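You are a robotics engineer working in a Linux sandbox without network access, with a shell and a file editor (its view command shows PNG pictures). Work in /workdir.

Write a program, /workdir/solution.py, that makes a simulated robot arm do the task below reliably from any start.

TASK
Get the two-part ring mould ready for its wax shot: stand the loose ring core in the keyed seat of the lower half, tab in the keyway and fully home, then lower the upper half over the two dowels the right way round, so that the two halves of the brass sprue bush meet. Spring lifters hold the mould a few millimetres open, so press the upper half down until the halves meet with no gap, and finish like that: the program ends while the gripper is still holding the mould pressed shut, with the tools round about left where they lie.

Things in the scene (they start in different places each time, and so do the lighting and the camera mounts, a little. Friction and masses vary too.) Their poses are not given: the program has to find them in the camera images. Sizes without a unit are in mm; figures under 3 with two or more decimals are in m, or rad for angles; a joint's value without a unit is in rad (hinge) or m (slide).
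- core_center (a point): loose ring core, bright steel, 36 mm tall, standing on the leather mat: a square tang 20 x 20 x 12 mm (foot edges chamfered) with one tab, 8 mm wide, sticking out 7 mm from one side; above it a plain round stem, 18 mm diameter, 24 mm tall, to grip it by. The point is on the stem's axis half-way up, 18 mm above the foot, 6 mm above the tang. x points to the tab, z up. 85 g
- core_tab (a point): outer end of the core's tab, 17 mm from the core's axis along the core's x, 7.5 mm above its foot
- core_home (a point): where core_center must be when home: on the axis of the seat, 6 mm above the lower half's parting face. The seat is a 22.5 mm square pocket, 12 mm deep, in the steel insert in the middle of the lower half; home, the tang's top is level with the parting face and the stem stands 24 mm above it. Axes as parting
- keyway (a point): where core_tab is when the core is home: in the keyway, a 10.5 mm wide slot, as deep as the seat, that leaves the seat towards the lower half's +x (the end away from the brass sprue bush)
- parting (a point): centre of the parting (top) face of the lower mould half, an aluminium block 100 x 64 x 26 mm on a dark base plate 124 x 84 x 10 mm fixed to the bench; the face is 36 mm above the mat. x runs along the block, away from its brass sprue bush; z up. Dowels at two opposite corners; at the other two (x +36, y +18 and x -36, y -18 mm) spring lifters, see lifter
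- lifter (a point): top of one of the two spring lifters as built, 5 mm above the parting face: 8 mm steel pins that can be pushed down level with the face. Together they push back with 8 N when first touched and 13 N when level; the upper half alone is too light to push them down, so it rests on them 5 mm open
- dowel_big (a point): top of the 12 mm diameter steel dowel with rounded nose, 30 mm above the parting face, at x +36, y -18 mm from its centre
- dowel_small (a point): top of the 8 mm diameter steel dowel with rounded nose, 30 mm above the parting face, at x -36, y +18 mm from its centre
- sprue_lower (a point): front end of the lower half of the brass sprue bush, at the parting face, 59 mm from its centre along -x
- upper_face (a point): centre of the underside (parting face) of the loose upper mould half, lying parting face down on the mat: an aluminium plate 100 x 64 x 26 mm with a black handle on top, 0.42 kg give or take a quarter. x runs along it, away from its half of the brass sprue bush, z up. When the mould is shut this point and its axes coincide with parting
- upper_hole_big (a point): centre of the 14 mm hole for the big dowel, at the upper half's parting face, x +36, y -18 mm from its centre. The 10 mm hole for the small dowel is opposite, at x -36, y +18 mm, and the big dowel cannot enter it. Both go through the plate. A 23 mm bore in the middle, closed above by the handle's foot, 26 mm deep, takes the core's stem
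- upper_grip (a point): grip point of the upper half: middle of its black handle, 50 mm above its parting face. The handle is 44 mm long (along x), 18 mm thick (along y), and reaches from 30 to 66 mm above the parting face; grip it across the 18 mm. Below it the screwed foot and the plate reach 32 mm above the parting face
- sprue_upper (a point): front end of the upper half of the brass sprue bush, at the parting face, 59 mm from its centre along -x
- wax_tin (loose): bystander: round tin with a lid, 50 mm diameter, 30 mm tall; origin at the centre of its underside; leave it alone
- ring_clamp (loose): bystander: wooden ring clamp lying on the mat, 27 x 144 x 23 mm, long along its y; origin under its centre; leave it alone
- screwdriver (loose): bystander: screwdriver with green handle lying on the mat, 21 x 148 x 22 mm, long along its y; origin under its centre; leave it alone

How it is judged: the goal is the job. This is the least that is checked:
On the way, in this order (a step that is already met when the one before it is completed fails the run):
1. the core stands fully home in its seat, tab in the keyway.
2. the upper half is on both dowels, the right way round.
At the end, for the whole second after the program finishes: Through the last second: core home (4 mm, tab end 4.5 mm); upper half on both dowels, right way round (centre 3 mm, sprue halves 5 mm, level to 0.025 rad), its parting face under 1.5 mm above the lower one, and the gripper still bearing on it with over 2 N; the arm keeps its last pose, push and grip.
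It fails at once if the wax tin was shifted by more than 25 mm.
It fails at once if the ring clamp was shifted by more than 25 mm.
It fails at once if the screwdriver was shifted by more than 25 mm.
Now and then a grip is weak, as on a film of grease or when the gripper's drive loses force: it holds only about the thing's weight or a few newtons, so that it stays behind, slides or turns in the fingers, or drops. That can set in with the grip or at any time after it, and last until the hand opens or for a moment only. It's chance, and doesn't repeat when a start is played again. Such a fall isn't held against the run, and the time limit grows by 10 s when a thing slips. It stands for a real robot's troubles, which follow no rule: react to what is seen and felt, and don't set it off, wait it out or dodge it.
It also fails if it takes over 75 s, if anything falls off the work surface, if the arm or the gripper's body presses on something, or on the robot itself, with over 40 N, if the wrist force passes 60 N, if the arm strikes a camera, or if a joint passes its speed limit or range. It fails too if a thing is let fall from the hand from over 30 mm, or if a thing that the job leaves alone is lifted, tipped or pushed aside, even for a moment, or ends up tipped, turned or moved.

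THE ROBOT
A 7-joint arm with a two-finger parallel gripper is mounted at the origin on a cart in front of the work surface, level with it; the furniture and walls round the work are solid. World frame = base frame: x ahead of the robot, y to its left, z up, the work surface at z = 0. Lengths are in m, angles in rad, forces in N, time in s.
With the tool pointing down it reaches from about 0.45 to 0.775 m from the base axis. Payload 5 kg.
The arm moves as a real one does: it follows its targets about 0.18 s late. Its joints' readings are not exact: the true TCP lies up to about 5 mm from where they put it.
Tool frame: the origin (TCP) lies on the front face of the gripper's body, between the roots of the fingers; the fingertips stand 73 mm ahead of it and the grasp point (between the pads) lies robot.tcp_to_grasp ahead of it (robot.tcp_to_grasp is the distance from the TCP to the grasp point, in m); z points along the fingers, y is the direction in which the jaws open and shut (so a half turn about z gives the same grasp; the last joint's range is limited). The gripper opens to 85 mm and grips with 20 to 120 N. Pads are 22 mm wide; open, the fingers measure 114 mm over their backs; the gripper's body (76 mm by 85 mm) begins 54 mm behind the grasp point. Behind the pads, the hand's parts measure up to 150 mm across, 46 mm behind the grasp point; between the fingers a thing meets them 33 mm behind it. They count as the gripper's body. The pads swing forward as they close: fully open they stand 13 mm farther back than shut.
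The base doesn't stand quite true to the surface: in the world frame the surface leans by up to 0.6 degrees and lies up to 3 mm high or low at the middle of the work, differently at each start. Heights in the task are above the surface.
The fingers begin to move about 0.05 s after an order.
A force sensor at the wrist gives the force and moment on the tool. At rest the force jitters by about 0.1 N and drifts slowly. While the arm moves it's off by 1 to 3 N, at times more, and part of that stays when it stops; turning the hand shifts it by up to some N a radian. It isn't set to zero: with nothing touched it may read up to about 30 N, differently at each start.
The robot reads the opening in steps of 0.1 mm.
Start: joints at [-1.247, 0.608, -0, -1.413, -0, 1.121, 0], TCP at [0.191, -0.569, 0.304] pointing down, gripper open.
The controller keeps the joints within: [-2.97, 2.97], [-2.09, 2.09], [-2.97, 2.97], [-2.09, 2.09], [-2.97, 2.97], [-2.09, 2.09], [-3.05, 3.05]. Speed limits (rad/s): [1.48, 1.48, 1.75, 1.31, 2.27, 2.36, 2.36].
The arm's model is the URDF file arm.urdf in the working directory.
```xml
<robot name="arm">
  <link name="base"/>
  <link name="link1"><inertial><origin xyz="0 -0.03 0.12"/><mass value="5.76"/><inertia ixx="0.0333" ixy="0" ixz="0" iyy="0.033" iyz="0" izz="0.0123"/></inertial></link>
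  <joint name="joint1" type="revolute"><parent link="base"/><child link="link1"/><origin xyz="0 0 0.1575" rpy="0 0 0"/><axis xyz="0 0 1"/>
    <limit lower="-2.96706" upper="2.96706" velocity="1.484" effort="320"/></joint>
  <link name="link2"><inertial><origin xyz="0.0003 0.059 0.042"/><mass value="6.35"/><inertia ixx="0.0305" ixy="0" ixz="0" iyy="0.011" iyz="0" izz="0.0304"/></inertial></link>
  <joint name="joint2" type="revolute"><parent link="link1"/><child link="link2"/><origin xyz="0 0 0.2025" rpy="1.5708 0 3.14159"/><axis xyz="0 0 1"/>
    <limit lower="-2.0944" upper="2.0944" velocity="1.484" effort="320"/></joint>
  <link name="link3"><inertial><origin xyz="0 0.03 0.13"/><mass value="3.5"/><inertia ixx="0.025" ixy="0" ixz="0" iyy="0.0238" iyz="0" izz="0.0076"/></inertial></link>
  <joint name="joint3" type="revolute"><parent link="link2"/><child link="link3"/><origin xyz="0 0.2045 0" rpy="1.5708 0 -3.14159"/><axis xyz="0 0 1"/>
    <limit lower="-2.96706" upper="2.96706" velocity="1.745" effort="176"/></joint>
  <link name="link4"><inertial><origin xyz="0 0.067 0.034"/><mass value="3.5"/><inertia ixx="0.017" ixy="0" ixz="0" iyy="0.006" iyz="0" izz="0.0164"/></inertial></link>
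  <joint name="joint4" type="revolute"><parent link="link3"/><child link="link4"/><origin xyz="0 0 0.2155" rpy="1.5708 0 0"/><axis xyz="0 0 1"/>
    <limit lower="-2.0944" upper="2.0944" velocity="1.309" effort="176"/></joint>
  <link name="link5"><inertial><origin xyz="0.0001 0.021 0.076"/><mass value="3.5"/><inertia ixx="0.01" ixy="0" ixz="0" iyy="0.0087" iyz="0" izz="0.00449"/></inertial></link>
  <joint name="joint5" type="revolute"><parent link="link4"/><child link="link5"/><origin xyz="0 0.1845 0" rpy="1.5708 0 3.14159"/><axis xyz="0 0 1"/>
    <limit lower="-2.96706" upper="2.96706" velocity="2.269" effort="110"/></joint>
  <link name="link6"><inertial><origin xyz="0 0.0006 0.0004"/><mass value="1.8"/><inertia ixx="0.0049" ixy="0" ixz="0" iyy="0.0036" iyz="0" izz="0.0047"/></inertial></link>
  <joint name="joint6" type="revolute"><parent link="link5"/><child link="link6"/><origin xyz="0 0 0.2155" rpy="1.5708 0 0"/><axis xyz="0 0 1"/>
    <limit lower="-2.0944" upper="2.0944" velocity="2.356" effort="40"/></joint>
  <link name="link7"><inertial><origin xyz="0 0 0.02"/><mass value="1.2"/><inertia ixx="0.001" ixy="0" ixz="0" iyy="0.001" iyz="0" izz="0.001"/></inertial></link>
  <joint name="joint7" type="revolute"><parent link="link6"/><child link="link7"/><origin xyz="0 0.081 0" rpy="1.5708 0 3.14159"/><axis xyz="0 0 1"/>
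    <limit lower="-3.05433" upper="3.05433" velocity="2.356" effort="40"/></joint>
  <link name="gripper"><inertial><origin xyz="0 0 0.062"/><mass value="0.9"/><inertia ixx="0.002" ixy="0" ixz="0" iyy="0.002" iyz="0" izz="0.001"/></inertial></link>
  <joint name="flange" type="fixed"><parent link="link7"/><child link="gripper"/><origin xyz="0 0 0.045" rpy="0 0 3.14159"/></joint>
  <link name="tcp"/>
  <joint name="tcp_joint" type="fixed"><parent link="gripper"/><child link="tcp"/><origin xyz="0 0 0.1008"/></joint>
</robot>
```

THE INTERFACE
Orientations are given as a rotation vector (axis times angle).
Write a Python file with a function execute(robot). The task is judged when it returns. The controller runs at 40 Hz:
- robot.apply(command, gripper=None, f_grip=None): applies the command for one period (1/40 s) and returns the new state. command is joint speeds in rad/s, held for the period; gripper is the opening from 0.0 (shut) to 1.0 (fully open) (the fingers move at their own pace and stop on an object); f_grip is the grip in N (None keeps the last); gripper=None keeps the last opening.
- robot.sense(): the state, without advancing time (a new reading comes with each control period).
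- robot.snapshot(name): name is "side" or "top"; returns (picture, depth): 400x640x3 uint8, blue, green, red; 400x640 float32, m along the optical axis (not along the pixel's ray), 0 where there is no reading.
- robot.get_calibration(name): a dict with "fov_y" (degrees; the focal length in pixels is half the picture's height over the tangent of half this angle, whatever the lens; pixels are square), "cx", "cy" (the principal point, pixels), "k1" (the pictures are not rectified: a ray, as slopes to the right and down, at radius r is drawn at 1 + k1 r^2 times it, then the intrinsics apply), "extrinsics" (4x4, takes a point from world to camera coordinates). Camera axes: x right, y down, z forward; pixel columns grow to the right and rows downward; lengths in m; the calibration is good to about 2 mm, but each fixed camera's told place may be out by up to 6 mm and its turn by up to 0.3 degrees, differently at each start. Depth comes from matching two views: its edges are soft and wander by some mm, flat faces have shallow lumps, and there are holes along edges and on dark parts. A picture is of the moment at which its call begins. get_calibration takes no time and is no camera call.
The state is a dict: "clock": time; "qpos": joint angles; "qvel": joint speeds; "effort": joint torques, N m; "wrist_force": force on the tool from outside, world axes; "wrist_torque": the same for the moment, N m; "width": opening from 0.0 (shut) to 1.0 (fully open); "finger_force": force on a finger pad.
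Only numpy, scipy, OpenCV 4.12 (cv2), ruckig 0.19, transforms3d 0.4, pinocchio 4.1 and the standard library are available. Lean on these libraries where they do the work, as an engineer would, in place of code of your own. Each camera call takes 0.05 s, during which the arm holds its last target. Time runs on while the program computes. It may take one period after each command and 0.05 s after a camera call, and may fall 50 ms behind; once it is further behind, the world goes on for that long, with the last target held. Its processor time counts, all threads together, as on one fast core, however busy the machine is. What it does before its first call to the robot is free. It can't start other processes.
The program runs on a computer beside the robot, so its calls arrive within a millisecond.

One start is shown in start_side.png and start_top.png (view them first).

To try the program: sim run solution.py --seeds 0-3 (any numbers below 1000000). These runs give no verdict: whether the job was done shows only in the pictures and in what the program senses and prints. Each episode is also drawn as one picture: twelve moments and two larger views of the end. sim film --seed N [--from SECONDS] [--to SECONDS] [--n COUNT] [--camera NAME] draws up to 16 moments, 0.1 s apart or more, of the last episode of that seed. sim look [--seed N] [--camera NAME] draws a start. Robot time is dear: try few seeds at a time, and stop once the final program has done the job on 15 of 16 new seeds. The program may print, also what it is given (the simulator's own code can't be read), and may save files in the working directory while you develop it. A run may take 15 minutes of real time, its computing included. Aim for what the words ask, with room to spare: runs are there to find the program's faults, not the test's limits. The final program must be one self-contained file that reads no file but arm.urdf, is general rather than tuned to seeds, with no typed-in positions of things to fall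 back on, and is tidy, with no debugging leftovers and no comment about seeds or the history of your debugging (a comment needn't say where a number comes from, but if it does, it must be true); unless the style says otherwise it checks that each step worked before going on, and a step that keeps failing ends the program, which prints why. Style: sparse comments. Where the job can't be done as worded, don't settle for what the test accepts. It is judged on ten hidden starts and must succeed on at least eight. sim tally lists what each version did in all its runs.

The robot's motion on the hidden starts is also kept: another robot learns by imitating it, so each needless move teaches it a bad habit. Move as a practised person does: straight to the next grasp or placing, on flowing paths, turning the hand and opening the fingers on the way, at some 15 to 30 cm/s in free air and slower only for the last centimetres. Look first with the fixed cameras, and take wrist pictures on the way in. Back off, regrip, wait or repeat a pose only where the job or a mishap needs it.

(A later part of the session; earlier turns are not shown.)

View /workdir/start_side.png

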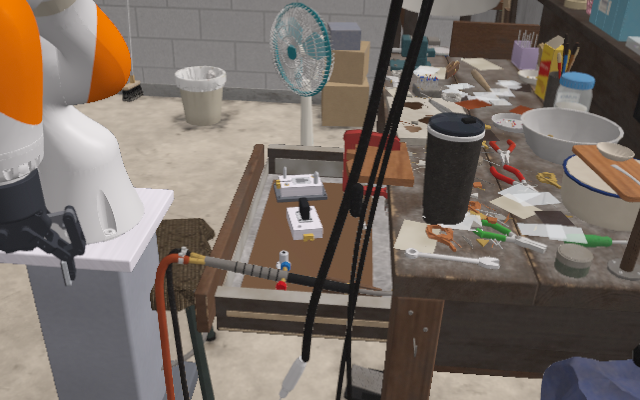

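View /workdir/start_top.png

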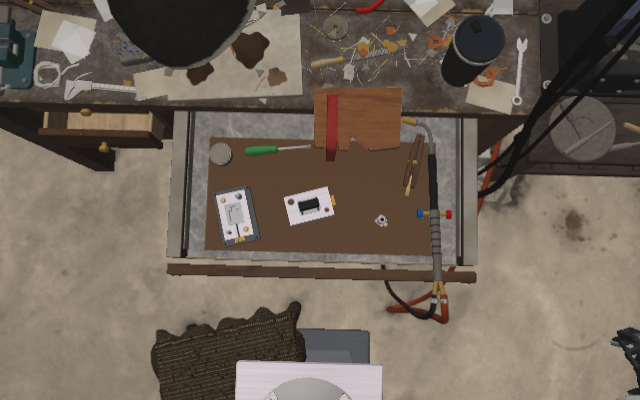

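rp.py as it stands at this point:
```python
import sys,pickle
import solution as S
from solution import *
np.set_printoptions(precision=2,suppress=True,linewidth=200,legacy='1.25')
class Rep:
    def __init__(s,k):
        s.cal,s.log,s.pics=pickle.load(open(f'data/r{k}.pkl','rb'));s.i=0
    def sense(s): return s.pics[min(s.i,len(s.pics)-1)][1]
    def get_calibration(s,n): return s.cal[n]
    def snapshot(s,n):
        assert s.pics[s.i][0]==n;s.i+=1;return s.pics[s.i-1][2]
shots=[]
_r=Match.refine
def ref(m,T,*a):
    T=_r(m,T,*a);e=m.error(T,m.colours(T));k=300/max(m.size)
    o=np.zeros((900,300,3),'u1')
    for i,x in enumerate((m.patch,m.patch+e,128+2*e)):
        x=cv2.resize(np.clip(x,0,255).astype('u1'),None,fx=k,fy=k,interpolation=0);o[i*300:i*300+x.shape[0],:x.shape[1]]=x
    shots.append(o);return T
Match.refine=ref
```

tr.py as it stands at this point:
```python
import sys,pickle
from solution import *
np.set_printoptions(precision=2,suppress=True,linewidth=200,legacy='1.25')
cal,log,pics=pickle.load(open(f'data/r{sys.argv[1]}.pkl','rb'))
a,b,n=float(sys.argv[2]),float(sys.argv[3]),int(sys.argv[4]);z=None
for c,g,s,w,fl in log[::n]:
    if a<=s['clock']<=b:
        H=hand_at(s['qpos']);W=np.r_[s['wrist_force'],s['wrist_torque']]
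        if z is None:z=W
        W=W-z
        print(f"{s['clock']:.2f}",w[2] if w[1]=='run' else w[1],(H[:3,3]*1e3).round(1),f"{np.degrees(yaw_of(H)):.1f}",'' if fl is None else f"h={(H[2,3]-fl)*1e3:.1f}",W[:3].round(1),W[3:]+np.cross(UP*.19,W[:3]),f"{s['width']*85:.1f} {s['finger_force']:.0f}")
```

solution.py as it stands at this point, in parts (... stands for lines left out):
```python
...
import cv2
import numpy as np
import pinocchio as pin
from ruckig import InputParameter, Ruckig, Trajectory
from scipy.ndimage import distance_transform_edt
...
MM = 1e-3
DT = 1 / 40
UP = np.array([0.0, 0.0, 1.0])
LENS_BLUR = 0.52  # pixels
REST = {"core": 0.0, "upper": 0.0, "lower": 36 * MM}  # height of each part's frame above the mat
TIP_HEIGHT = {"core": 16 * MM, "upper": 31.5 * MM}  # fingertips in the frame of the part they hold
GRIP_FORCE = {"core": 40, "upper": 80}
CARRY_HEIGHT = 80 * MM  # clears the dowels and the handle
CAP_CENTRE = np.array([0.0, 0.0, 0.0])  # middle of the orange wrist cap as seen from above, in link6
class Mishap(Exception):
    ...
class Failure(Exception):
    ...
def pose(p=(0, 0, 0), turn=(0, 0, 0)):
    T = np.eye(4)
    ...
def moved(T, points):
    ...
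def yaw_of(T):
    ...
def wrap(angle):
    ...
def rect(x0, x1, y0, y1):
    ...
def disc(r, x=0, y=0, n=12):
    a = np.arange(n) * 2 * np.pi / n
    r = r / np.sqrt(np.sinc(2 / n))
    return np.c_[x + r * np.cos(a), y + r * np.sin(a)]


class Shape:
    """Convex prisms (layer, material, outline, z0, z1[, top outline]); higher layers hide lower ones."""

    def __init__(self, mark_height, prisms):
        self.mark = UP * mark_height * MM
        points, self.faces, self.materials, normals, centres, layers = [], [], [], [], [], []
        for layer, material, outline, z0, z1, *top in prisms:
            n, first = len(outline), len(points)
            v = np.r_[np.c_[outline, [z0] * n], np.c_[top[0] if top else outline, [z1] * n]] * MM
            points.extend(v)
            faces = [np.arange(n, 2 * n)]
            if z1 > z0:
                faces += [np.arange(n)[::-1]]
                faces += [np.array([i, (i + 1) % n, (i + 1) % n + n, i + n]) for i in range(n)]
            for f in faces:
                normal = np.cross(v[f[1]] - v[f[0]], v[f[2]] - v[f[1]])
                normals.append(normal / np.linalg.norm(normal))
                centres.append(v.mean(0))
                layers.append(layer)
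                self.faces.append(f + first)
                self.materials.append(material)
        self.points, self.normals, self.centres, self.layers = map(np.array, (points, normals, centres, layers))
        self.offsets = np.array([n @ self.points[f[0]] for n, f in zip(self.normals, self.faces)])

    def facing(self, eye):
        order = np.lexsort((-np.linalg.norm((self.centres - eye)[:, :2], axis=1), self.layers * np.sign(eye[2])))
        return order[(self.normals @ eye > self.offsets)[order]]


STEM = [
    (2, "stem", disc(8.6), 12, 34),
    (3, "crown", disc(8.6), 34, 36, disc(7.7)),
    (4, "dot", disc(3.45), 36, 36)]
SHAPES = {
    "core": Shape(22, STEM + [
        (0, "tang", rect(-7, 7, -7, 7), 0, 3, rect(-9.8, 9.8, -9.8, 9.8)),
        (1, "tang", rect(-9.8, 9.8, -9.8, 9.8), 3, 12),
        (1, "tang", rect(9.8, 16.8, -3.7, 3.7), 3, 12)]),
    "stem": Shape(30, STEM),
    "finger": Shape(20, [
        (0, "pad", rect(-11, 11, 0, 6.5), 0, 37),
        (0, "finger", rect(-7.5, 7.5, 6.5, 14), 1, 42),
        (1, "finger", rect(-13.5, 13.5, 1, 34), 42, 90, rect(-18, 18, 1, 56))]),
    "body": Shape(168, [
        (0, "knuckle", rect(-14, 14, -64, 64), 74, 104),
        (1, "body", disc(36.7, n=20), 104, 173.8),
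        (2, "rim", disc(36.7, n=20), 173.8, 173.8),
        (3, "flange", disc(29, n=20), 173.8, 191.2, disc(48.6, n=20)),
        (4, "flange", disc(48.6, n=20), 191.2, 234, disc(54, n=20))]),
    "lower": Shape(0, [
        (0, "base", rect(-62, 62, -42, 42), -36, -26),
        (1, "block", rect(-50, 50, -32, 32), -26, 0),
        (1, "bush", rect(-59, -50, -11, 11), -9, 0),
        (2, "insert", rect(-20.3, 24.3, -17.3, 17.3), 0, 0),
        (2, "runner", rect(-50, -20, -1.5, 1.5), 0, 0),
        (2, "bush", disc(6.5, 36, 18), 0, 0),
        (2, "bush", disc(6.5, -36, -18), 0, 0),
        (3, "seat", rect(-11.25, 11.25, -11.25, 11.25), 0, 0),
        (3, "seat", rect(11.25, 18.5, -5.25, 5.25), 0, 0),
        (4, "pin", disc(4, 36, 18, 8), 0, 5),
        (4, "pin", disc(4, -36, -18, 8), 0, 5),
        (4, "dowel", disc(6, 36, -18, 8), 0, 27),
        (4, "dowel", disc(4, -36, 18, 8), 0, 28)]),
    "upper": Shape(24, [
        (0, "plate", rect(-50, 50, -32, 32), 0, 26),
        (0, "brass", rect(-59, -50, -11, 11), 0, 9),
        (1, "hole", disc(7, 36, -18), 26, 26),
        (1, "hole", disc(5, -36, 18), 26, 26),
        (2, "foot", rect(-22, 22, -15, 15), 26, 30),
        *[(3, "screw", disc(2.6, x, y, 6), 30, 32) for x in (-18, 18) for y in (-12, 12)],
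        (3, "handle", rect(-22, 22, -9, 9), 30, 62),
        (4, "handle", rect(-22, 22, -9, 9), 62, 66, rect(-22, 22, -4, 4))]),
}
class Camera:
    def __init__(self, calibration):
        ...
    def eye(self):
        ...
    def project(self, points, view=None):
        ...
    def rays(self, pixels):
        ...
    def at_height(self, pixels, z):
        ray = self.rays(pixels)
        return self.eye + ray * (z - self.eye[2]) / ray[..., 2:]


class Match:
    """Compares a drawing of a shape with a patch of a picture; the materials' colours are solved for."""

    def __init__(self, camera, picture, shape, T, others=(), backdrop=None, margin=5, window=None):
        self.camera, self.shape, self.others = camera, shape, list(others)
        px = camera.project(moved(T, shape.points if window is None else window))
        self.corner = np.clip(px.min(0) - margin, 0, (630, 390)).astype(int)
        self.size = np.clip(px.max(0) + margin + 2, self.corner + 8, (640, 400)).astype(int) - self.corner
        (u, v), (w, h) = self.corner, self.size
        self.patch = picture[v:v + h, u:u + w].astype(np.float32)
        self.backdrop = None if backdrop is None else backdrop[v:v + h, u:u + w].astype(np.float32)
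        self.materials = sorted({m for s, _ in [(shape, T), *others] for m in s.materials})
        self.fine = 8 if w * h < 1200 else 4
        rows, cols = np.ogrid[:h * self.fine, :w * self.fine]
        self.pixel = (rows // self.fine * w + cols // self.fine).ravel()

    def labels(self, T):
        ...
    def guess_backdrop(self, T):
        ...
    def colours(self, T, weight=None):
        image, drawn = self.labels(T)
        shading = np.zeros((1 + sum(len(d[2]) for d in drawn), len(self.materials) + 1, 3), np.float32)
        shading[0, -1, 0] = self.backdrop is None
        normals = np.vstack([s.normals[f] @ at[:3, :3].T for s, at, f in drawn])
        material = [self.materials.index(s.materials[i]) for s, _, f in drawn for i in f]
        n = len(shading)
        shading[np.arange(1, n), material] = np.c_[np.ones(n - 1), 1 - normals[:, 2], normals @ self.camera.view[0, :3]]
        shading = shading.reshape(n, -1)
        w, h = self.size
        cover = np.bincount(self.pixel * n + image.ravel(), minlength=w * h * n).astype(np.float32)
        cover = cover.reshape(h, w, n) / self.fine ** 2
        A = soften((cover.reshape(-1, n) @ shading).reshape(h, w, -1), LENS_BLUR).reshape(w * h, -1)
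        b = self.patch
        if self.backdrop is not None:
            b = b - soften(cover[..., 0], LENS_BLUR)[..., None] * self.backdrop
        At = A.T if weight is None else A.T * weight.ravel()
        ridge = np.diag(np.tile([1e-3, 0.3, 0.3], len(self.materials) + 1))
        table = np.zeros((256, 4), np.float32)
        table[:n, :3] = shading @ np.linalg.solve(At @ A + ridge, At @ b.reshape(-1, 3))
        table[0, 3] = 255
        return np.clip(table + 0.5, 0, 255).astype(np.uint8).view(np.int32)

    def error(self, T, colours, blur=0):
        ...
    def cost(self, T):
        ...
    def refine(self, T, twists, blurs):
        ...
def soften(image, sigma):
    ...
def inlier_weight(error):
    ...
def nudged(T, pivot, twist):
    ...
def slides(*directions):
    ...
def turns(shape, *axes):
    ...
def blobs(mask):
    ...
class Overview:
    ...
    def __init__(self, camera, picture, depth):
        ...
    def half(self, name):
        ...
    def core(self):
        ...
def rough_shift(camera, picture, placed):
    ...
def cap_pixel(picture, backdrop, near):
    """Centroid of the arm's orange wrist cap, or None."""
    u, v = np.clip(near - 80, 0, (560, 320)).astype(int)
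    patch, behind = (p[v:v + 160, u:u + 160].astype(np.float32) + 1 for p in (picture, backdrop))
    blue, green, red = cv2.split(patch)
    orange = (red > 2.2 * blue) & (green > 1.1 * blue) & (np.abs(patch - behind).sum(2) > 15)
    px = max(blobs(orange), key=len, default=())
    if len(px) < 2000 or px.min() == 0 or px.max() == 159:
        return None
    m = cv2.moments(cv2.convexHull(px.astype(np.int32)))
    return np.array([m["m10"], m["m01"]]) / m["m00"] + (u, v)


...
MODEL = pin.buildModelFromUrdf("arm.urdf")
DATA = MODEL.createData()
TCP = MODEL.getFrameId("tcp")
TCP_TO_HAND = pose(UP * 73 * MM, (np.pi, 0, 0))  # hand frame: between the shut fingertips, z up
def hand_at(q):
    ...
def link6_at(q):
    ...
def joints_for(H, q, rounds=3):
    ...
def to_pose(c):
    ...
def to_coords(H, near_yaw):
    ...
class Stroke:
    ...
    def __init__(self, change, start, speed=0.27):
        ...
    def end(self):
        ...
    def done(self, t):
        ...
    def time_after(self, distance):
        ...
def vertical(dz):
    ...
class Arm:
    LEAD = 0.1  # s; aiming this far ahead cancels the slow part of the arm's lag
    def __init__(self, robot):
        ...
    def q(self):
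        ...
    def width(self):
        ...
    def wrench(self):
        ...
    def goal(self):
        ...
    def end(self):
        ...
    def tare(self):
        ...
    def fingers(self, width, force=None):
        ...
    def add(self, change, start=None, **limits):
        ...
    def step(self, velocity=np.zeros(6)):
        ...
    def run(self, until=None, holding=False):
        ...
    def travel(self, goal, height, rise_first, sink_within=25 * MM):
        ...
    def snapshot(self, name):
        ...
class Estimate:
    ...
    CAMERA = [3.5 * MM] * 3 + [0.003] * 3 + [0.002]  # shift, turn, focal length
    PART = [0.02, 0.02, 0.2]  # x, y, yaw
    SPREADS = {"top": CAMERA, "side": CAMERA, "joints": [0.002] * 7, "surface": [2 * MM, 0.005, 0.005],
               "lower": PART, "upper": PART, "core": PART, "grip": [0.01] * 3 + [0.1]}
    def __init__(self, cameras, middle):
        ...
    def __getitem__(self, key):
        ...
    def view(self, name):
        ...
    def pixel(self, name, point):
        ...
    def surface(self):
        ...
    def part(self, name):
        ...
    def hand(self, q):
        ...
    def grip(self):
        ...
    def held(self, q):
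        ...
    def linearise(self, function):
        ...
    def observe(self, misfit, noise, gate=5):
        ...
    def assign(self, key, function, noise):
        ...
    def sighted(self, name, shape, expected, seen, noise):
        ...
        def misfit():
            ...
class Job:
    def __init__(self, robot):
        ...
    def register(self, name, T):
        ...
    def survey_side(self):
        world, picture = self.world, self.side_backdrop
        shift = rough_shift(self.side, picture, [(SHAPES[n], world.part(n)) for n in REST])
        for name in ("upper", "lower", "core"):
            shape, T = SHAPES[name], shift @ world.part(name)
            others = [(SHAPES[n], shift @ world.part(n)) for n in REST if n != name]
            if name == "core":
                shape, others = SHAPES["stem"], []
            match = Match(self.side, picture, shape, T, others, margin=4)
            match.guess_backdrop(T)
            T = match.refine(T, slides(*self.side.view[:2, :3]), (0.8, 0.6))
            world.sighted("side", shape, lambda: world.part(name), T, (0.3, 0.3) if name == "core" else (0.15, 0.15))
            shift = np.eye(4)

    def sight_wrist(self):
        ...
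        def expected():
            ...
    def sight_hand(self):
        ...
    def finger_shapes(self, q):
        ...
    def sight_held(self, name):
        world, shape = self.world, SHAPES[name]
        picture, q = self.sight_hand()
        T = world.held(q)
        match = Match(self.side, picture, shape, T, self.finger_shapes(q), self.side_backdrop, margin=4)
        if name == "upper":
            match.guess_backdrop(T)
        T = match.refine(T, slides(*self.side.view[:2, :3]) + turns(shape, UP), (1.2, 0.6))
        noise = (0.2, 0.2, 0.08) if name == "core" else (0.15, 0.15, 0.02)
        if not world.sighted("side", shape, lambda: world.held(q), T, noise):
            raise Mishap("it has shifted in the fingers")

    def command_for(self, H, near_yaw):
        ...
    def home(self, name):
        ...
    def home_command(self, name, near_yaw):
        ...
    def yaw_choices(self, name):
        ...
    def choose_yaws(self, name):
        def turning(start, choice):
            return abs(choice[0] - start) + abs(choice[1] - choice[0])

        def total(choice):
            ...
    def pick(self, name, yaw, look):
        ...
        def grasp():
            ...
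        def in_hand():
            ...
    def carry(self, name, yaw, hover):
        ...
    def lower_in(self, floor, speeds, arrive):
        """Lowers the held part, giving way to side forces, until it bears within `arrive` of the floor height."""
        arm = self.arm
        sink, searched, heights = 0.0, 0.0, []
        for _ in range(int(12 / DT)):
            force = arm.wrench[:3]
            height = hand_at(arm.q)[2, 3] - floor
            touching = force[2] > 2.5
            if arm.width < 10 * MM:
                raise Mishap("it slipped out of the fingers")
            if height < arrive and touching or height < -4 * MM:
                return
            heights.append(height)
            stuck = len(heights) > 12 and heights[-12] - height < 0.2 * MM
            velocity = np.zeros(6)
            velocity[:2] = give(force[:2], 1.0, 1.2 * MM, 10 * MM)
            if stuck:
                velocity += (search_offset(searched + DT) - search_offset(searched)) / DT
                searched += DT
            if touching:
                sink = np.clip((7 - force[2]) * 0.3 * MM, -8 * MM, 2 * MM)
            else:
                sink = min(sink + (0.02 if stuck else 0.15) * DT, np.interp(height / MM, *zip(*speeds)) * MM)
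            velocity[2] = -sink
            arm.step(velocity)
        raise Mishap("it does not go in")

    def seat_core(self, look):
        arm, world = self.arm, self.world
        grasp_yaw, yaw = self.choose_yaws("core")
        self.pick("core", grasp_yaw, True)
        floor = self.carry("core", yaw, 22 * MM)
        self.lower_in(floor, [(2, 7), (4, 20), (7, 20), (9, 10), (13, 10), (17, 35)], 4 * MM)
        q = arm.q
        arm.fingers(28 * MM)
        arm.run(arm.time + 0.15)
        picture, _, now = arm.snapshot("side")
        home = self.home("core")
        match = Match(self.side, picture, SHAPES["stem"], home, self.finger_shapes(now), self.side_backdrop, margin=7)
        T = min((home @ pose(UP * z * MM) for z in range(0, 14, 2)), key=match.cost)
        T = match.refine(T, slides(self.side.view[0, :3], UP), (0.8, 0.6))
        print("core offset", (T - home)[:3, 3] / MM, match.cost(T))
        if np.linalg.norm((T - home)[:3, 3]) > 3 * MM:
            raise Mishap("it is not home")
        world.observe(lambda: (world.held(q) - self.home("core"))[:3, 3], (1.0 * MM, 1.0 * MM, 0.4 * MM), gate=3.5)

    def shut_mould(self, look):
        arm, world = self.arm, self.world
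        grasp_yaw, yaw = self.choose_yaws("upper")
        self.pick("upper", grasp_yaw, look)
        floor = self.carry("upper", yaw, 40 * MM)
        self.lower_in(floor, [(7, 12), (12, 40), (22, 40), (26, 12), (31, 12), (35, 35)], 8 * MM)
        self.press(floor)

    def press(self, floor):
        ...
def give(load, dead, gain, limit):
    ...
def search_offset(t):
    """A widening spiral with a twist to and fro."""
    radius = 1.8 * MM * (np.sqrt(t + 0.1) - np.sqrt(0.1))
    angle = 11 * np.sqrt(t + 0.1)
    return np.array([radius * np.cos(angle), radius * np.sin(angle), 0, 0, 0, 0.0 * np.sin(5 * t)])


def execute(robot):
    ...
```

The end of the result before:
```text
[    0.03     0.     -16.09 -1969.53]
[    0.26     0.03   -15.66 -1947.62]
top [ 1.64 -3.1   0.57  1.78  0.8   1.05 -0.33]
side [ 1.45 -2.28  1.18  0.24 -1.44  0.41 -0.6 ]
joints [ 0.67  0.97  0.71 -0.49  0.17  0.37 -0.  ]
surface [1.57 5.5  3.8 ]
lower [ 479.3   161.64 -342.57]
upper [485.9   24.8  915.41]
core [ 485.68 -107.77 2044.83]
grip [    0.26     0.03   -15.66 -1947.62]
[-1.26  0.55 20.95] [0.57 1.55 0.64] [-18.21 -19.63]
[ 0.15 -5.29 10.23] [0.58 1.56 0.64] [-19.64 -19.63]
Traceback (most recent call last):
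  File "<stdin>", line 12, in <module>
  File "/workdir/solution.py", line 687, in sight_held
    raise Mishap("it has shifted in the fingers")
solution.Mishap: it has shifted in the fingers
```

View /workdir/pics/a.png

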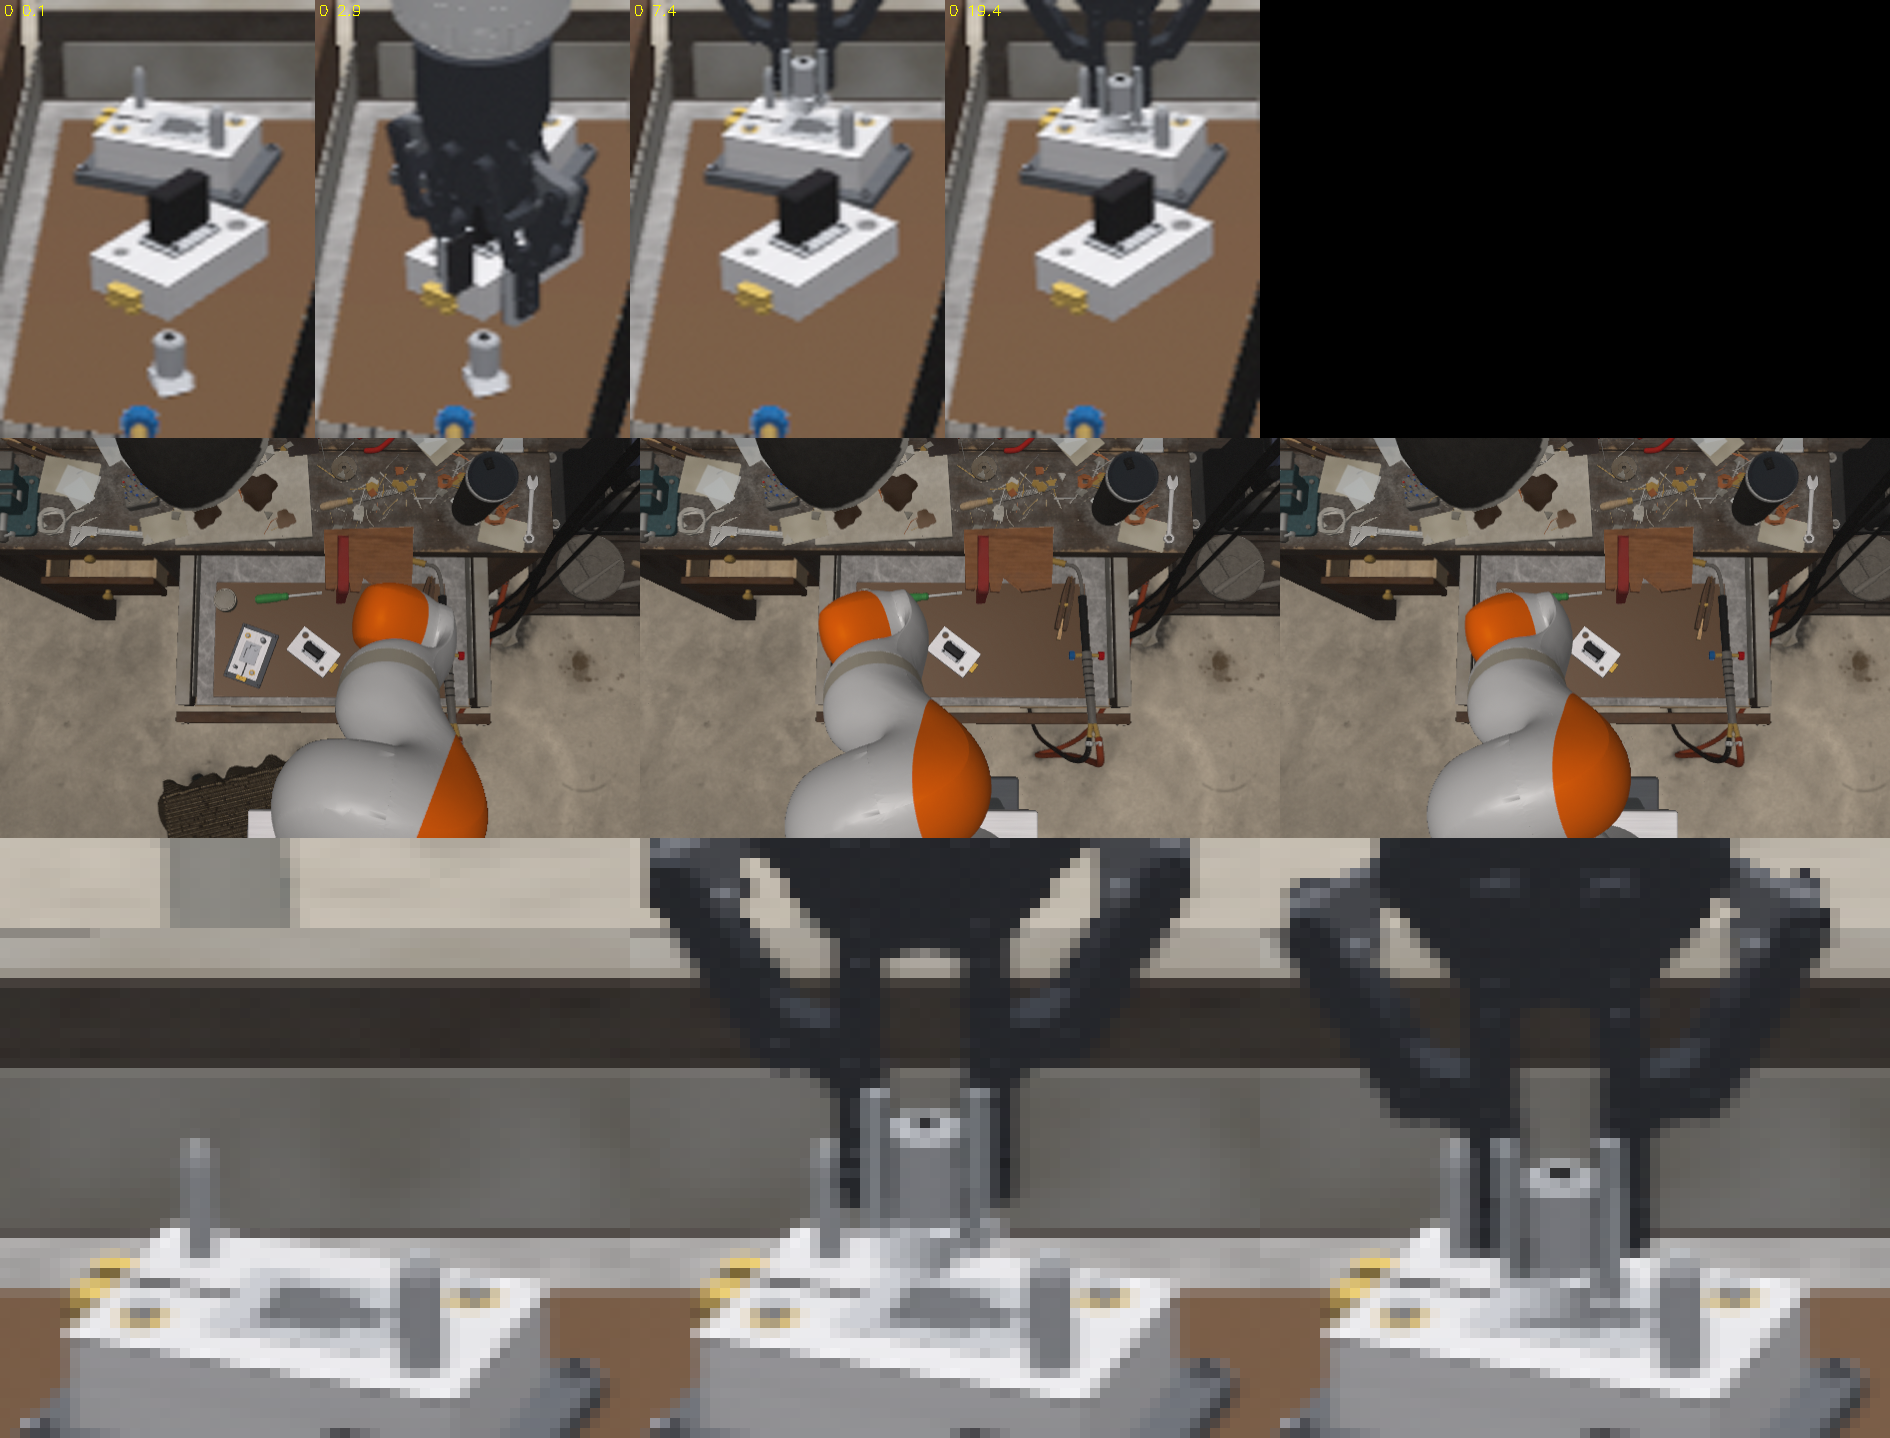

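```bash
cd /workdir; rm pics/a.png; python3 - <<'E'
from rp import *
r=Rep(0);j=Job(r);w=j.world;del shots[:-3]
_o=Estimate.observe
def o(s,m,n,**k): print('  obs',m());return _o(s,m,n,**k)
Estimate.observe=o
j.sight_wrist();j.sight_hand()
q=[l[2]['qpos'] for l in r.log if 'pick' in l[3]][-1]
def ih():
    T=np.linalg.inv(w.hand(q))@w.part('core');return np.array([T[0,3],0,T[2,3],yaw_of(T)])
w.assign('grip',ih,(3e-4,2e-4,3e-4,.01))
j.sight_wrist();j.sight_held('core')
try:j.sight_held('core')
except Mishap:pass
cv2.imwrite('pics/a.png',np.hstack(shots[:3]+shots[5::2]))
E
python3 tr.py 0 14 21 8
```

View /workdir/pics/a.png

```text
  obs [-1.94 -0.98]
  obs [16.01  7.6 ]
  obs [ 0.2  -0.42]
  obs [0.27 0.08 0.18]
  obs [ 0.39 -0.28]
  obs [-0.29  1.13 -0.53]
14.07 lower_in [479.  164.2  54.6] 91.9 h=12.0 [0. 0. 0.] [0. 0. 0.] 16.5 40
14.28 lower_in [477.4 163.9  54.6] 91.9 h=12.0 [-0.1  0.3  0. ] [0.05 0.   0.  ] 16.5 40
14.47 lower_in [476.  163.   54.6] 91.9 h=11.9 [-0.4  0.9  0.3] [ 0.06  0.03 -0.  ] 16.5 40
14.68 lower_in [475.2 161.5  54.6] 91.9 h=11.9 [-0.9  1.3 -0.1] [ 0.04  0.07 -0.  ] 16.5 40
14.88 lower_in [475.1 159.9  54.5] 91.9 h=11.9 [-1.5  1.2  0. ] [ 0.06  0.08 -0.01] 16.5 40
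15.07 lower_in [475.6 158.3  54.5] 91.9 h=11.9 [-2.3  1.1  0.4] [0.02 0.1  0.01] 16.5 40
15.28 lower_in [476.7 157.2  54.5] 91.9 h=11.9 [-2.3  0.5 -0.2] [0.02 0.17 0.01] 16.5 40
15.47 lower_in [478.2 156.5  54.4] 91.9 h=11.8 [-2.6  0.1 -0.7] [0.02 0.12 0.02] 16.5 40
15.68 lower_in [479.9 156.6  54.3] 91.9 h=11.7 [-2.  -0.7 -2.9] [-0.    0.15  0.03] 16.3 40
15.88 lower_in [481.4 157.2  54.3] 91.9 h=11.7 [-3.2 -1.4  4. ] [0.05 0.09 0.01] 16.5 41
16.07 lower_in [482.4 158.4  54.5] 91.9 h=11.9 [-2.1 -1.4  1.3] [0.   0.05 0.  ] 16.5 40
16.27 lower_in [483.  159.9  54.5] 91.9 h=11.9 [-1.7 -1.4  0.7] [0.02 0.02 0.02] 16.5 40
16.48 lower_in [482.9 161.6  54.6] 91.9 h=11.9 [-1.2 -1.2  0.4] [-0.05 -0.01  0.02] 16.5 40
16.68 lower_in [482.3 163.2  54.6] 91.9 h=12.0 [-0.7 -1.   0.4] [-0.06 -0.01  0.02] 16.5 40
16.88 lower_in [481.  164.4  54.6] 91.9 h=12.0 [-0.1 -0.8  0.2] [-0.03  0.01  0.01] 16.5 40
17.07 lower_in [479.5 165.   54.6] 91.9 h=12.0 [ 0.  -0.4  0.2] [-0.02 -0.01 -0.  ] 16.5 40
17.27 lower_in [477.9 165.1  54.6] 91.9 h=12.0 [ 0.1  0.1 -0. ] [0.01 0.01 0.02] 16.5 40
17.48 lower_in [476.3 164.5  54.6] 91.9 h=12.0 [0.  0.6 0. ] [-0.02  0.02 -0.02] 16.5 40
17.68 lower_in [474.9 163.5  54.6] 91.9 h=11.9 [-0.7  1.   0.2] [ 0.05 -0.02  0.  ] 16.5 40
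17.88 lower_in [474.1 162.   54.6] 91.9 h=11.9 [-0.9  1.4  0.1] [0.01 0.05 0.  ] 16.5 40
18.07 lower_in [473.8 160.4  54.6] 91.9 h=11.9 [-1.2  1.6  0.3] [-0.    0.09  0.01] 16.5 40
18.27 lower_in [474.  158.8  54.5] 91.9 h=11.9 [-1.9  1.1 -0. ] [0.01 0.09 0.01] 16.5 40
18.48 lower_in [474.9 157.3  54.5] 91.9 h=11.9 [-2.1  0.8 -0.1] [0.04 0.16 0.02] 16.5 40
18.68 lower_in [476.2 156.2  54.5] 91.9 h=11.8 [-2.3  0.6 -0.2] [0.01 0.15 0.03] 16.5 40
18.88 lower_in [477.7 155.6  54.4] 91.9 h=11.8 [-2.7  0.3 -0.7] [-0.02  0.11  0.02] 16.5 40
19.07 lower_in [479.4 155.6  54.3] 91.9 h=11.7 [-2.  -0.4 -4.4] [0.03 0.08 0.02] 16.3 39
19.27 lower_in [480.6 155.9  53.6] 91.9 h=11.0 [-2.6 -2.6 -3.6] [-0.12  0.05  0.03] 16.3 40
```

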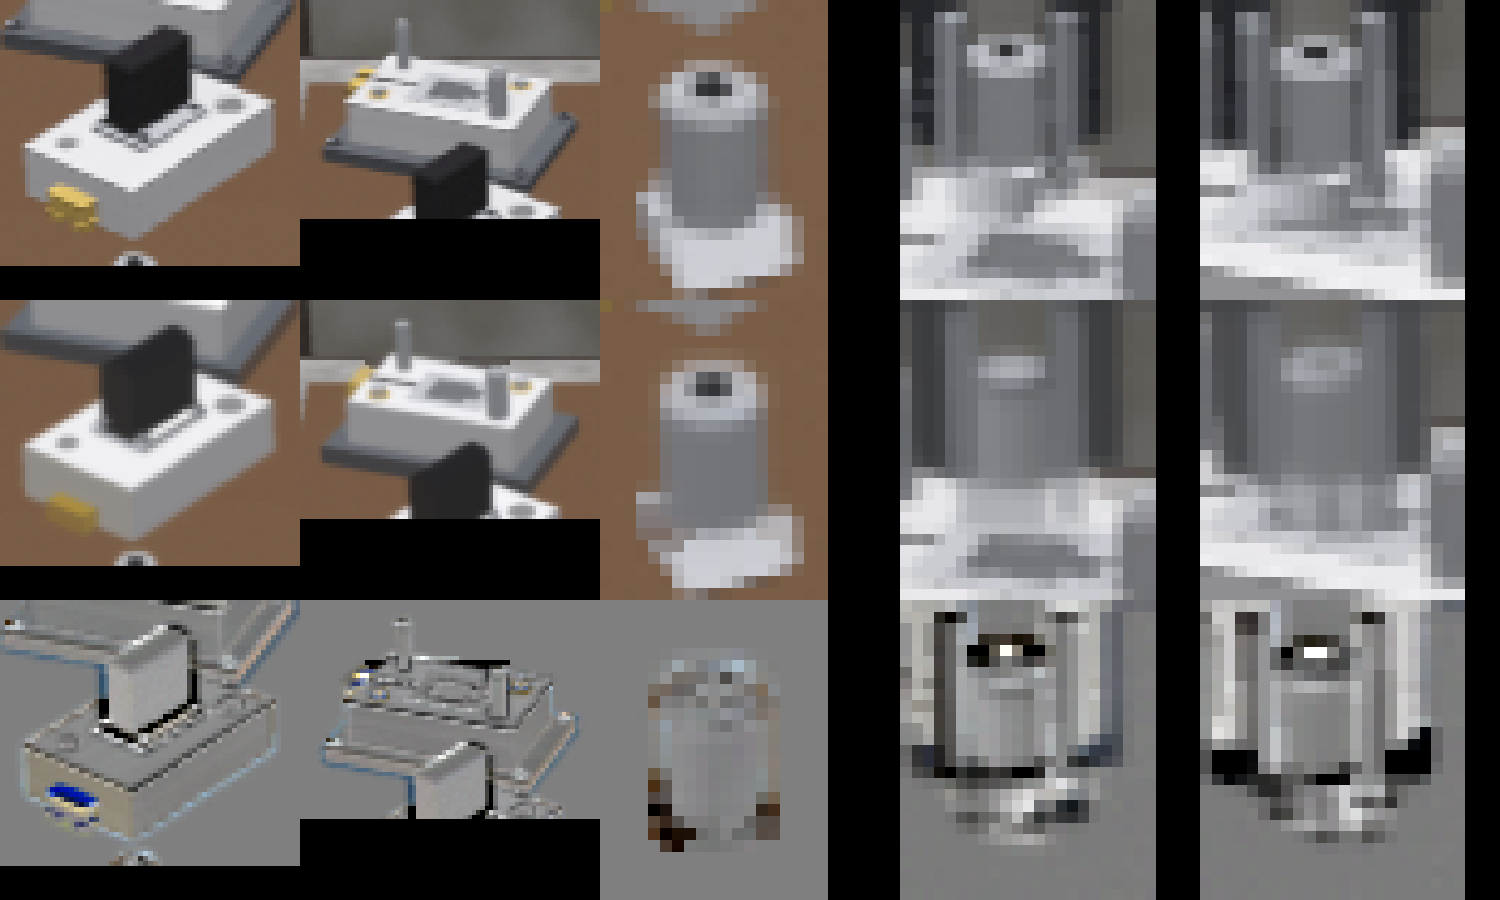

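```bash
cd /workdir; python3 - <<'E'
from rp import *
r=Rep(0);q=r.pics[0][1]['qpos'].copy()
for c,g,s,w,fl in r.log:
    q+=c*DT
    if 7.8<s['clock']<8.4: print(f"{s['clock']:.3f} tgt {hand_at(q)[2,3]*1e3:.2f} meas {hand_at(s['qpos'])[2,3]*1e3:.2f} F {s['wrist_force'][2]+7.5:.1f}")
# finger position against body position, from the probe's pictures
log,pics=pickle.load(open('data/p1.pkl','rb'));side=Camera(r.cal['side']);bg=pics[0][2][0]
for s,_,(I,Z) in pics[1:5]+pics[10:]:
    H=hand_at(s['qpos']);m=Match(side,I,SHAPES['body'],H,backdrop=bg,window=np.c_[disc(38),[165]*12]*MM);H=m.refine(H,slides(*side.view[:2,:3]),(3,1.5,.6,.6));shots.pop()
    for a in (0,np.pi):
        F=H@pose(turn=UP*a)@pose((0,s['width']*.0425,0));m=Match(side,I,SHAPES['finger'],F,backdrop=bg,window=np.c_[rect(-11,11,0,14),[10]*4]*MM,margin=8)
        G=m.refine(F,slides(side.view[0,:3],UP),(3,2,1,.6,.6));print(round(s['width']*85),(G-F)[:3,3]*1e3,m.cost(G))
E
```

```text
7.825 tgt 52.36 meas 57.60 F -0.3
7.850 tgt 52.34 meas 56.76 F -0.1
7.875 tgt 52.45 meas 55.96 F -0.3
7.900 tgt 52.64 meas 55.27 F -0.2
7.925 tgt 52.60 meas 54.69 F -0.0
7.950 tgt 52.35 meas 54.31 F 28.6
7.975 tgt 54.17 meas 54.18 F 39.2
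8.000 tgt 54.51 meas 54.11 F 44.5
8.025 tgt 54.71 meas 54.14 F 40.2
8.050 tgt 54.91 meas 54.21 F 32.2
8.075 tgt 55.07 meas 54.30 F 24.0
8.100 tgt 54.95 meas 54.40 F 15.8
8.125 tgt 54.77 meas 54.49 F 9.1
8.150 tgt 54.59 meas 54.55 F 5.4
8.175 tgt 54.47 meas 54.58 F 3.8
8.200 tgt 54.39 meas 54.59 F 3.1
8.225 tgt 54.35 meas 54.59 F 3.3
8.250 tgt 54.33 meas 54.59 F 3.7
8.275 tgt 54.32 meas 54.58 F 4.0
8.300 tgt 54.30 meas 54.57 F 4.5
8.325 tgt 54.30 meas 54.55 F 5.4
8.350 tgt 54.32 meas 54.54 F 6.4
8.375 tgt 54.34 meas 54.53 F 6.7
85 [ 0.89  0.03 17.79] 0.20189618
85 [-13.03  -0.45  -4.71] 0.7348131
85 [1.16 0.04 2.3 ] 0.52234197
85 [-1.39 -0.05 19.15] 0.058510184
51 [-0.44 -0.02 11.59] 0.104409516
51 [-1.25 -0.04 10.96] 0.1110495
51 [ 0.14  0.   11.59] 0.09668827
51 [-0.56 -0.02 11.79] 0.09196373
42 [0.96 0.03 3.81] 0.53224623
42 [ -2.1   -0.07 -11.75] 0.4874874
```

```bash
cd /workdir; cat > ed.py <<'E'
class Ed:
    def __init__(s): s.s=open('solution.py').read()
    def r(s,a,b):
        assert a in s.s,a
        s.s=s.s.replace(a,b)
    def between(s,a,b,new):
        i=s.s.index(a);j=s.s.index(b,i) if b else len(s.s);s.s=s.s[:i]+new+s.s[j:]
    def save(s): open('solution.py','w').write(s.s)
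E
python3 - <<'E'
from ed import *
e=Ed()
e.r("173.8","170");e.r("191.2","187.4");e.r("74, 104","70, 100");e.r("104, 170","100, 170");e.r("234","230")
e.r("margin=5, window=None):","margin=5, window=None, palette=None):")
e.r("        px = camera.project(moved(T, shape.points if","        self.palette, self.solved = palette or {}, {}\n        px = camera.project(moved(T, shape.points if")
e.between("        ridge = np.diag","        table[0, 3]",'''        names = self.materials + [None]
        ridge = np.diag(np.ravel([[40] * 3 if m in self.palette else [1e-3, 0.3, 0.3] for m in names]))
        known = np.vstack([self.palette.get(m, np.zeros((3, 3))) for m in names])
        solved = np.linalg.solve(At @ A + ridge, At @ b.reshape(-1, 3) + ridge @ known)
        self.solved = dict(zip(names, solved.reshape(-1, 3, 3)))
        table = np.zeros((256, 4), np.float32)
        table[:n, :3] = shading @ solved
''')
e.r("            shift = np.eye(4)\n","            shift = np.eye(4)\n        self.palette = {m: match.solved[m] for m in shape.materials}\n")
e.r("px = max(blobs(orange), key=len, default=())\n    if len(px) < 2000 or px.min() == 0 or px.max() == 159:","px = max((b for b in blobs(orange) if np.abs(b.mean(0) + (u, v) - near).max() < 30), key=len, default=())\n    if len(px) < 2000:")
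e.between("        match = Match(self.side, picture, shape, T, self.finger_shapes(q)","        if not world.sighted",'''        match = Match(self.side, picture, shape, T, self.finger_shapes(q), self.side_backdrop, 4, palette=self.palette)
        free = slides(*self.side.view[:2, :3])
        if name == "upper":
            match.guess_backdrop(T)
        else:
            T = min((pose(UP * z * MM) @ T for z in range(-4, 5, 2)), key=match.cost)
        T = match.refine(T, free, (1.0, 0.6))
        noise = (0.2, 0.2) if name == "core" else (0.15, 0.15)
''')
e.r("self.side_backdrop, margin=7)","self.side_backdrop, 7,\n                      palette=self.palette)")
e.r('rect(-11, 11, 0, 6.5), 0, 37)','rect(-11, 11, 0.5, 6.5), 0, 32)')
e.r("return abs(choice[0] - start) + abs(choice[1] - choice[0])","return abs(choice[0] - start) + 2 * abs(choice[1] - choice[0])")
e.r("height = hand_at(arm.q)[2, 3] - floor\n            touching","height = arm.coords[2] - floor\n            touching")
e.r("[(2, 7), (4, 20), (7, 20), (9, 10), (13, 10), (17, 35)]","[(1.2, 5), (3, 18), (7, 18), (8.5, 8), (13.5, 8), (17, 25)]")
e.r("[(7, 12), (12, 40), (22, 40), (26, 12), (31, 12), (35, 35)]","[(6, 14), (9, 24), (23, 24), (25, 12), (31, 12), (34, 25)]")
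e.r("sink = np.clip((7 - force[2]) * 0.3 * MM, -8 * MM, 2 * MM)","sink = np.clip((7 - force[2]) * 0.25 * MM, -8 * MM, 2 * MM)")
e.r("0.0 * np.sin(5 * t)","0.04 * np.sin(5 * t)")
e.save()
E
python3 - <<'E'
from rp import *
r=Rep(0);j=Job(r);w=j.world;del shots[:-3]
_o=Estimate.observe
def o(s,m,n,**k): print('  obs',m());return _o(s,m,n,**k)
Estimate.observe=o
j.sight_wrist();j.sight_hand()
q=[l[2]['qpos'] for l in r.log if 'pick' in l[3]][-1]
def ih():
    T=np.linalg.inv(w.hand(q))@w.part('core');print if 0 else 0;return np.array([T[0,3],0,T[2,3],yaw_of(T)])
w.assign('grip',ih,(3e-4,2e-4,3e-4,.01))
j.sight_wrist()
for i in (5,6):
  try:j.sight_held('core')
  except Mishap:pass
  q=r.pics[i][1]['qpos'];print((w.held(q)-j.home('core'))[:3,3]*1e3,w['grip']*1e3)
cv2.imwrite('pics/a.png',np.hstack(shots[:3]+shots[5::2]))
E
```

View /workdir/pics/a.png

```text
  obs [ 7.75 31.  ]
  obs [-1.93  0.  ]
  obs [14.8   7.67]
  obs [ 0.17 -0.09]
  obs [0.49 1.03]
[-1.89  9.   21.74] [    3.73     0.04   -15.12 -1971.25]
  obs [ 0.33 -0.1 ]
  obs [ 0.5  -0.02]
[-1.04  3.16 11.  ] [    3.65     0.06   -15.02 -1972.03]
```

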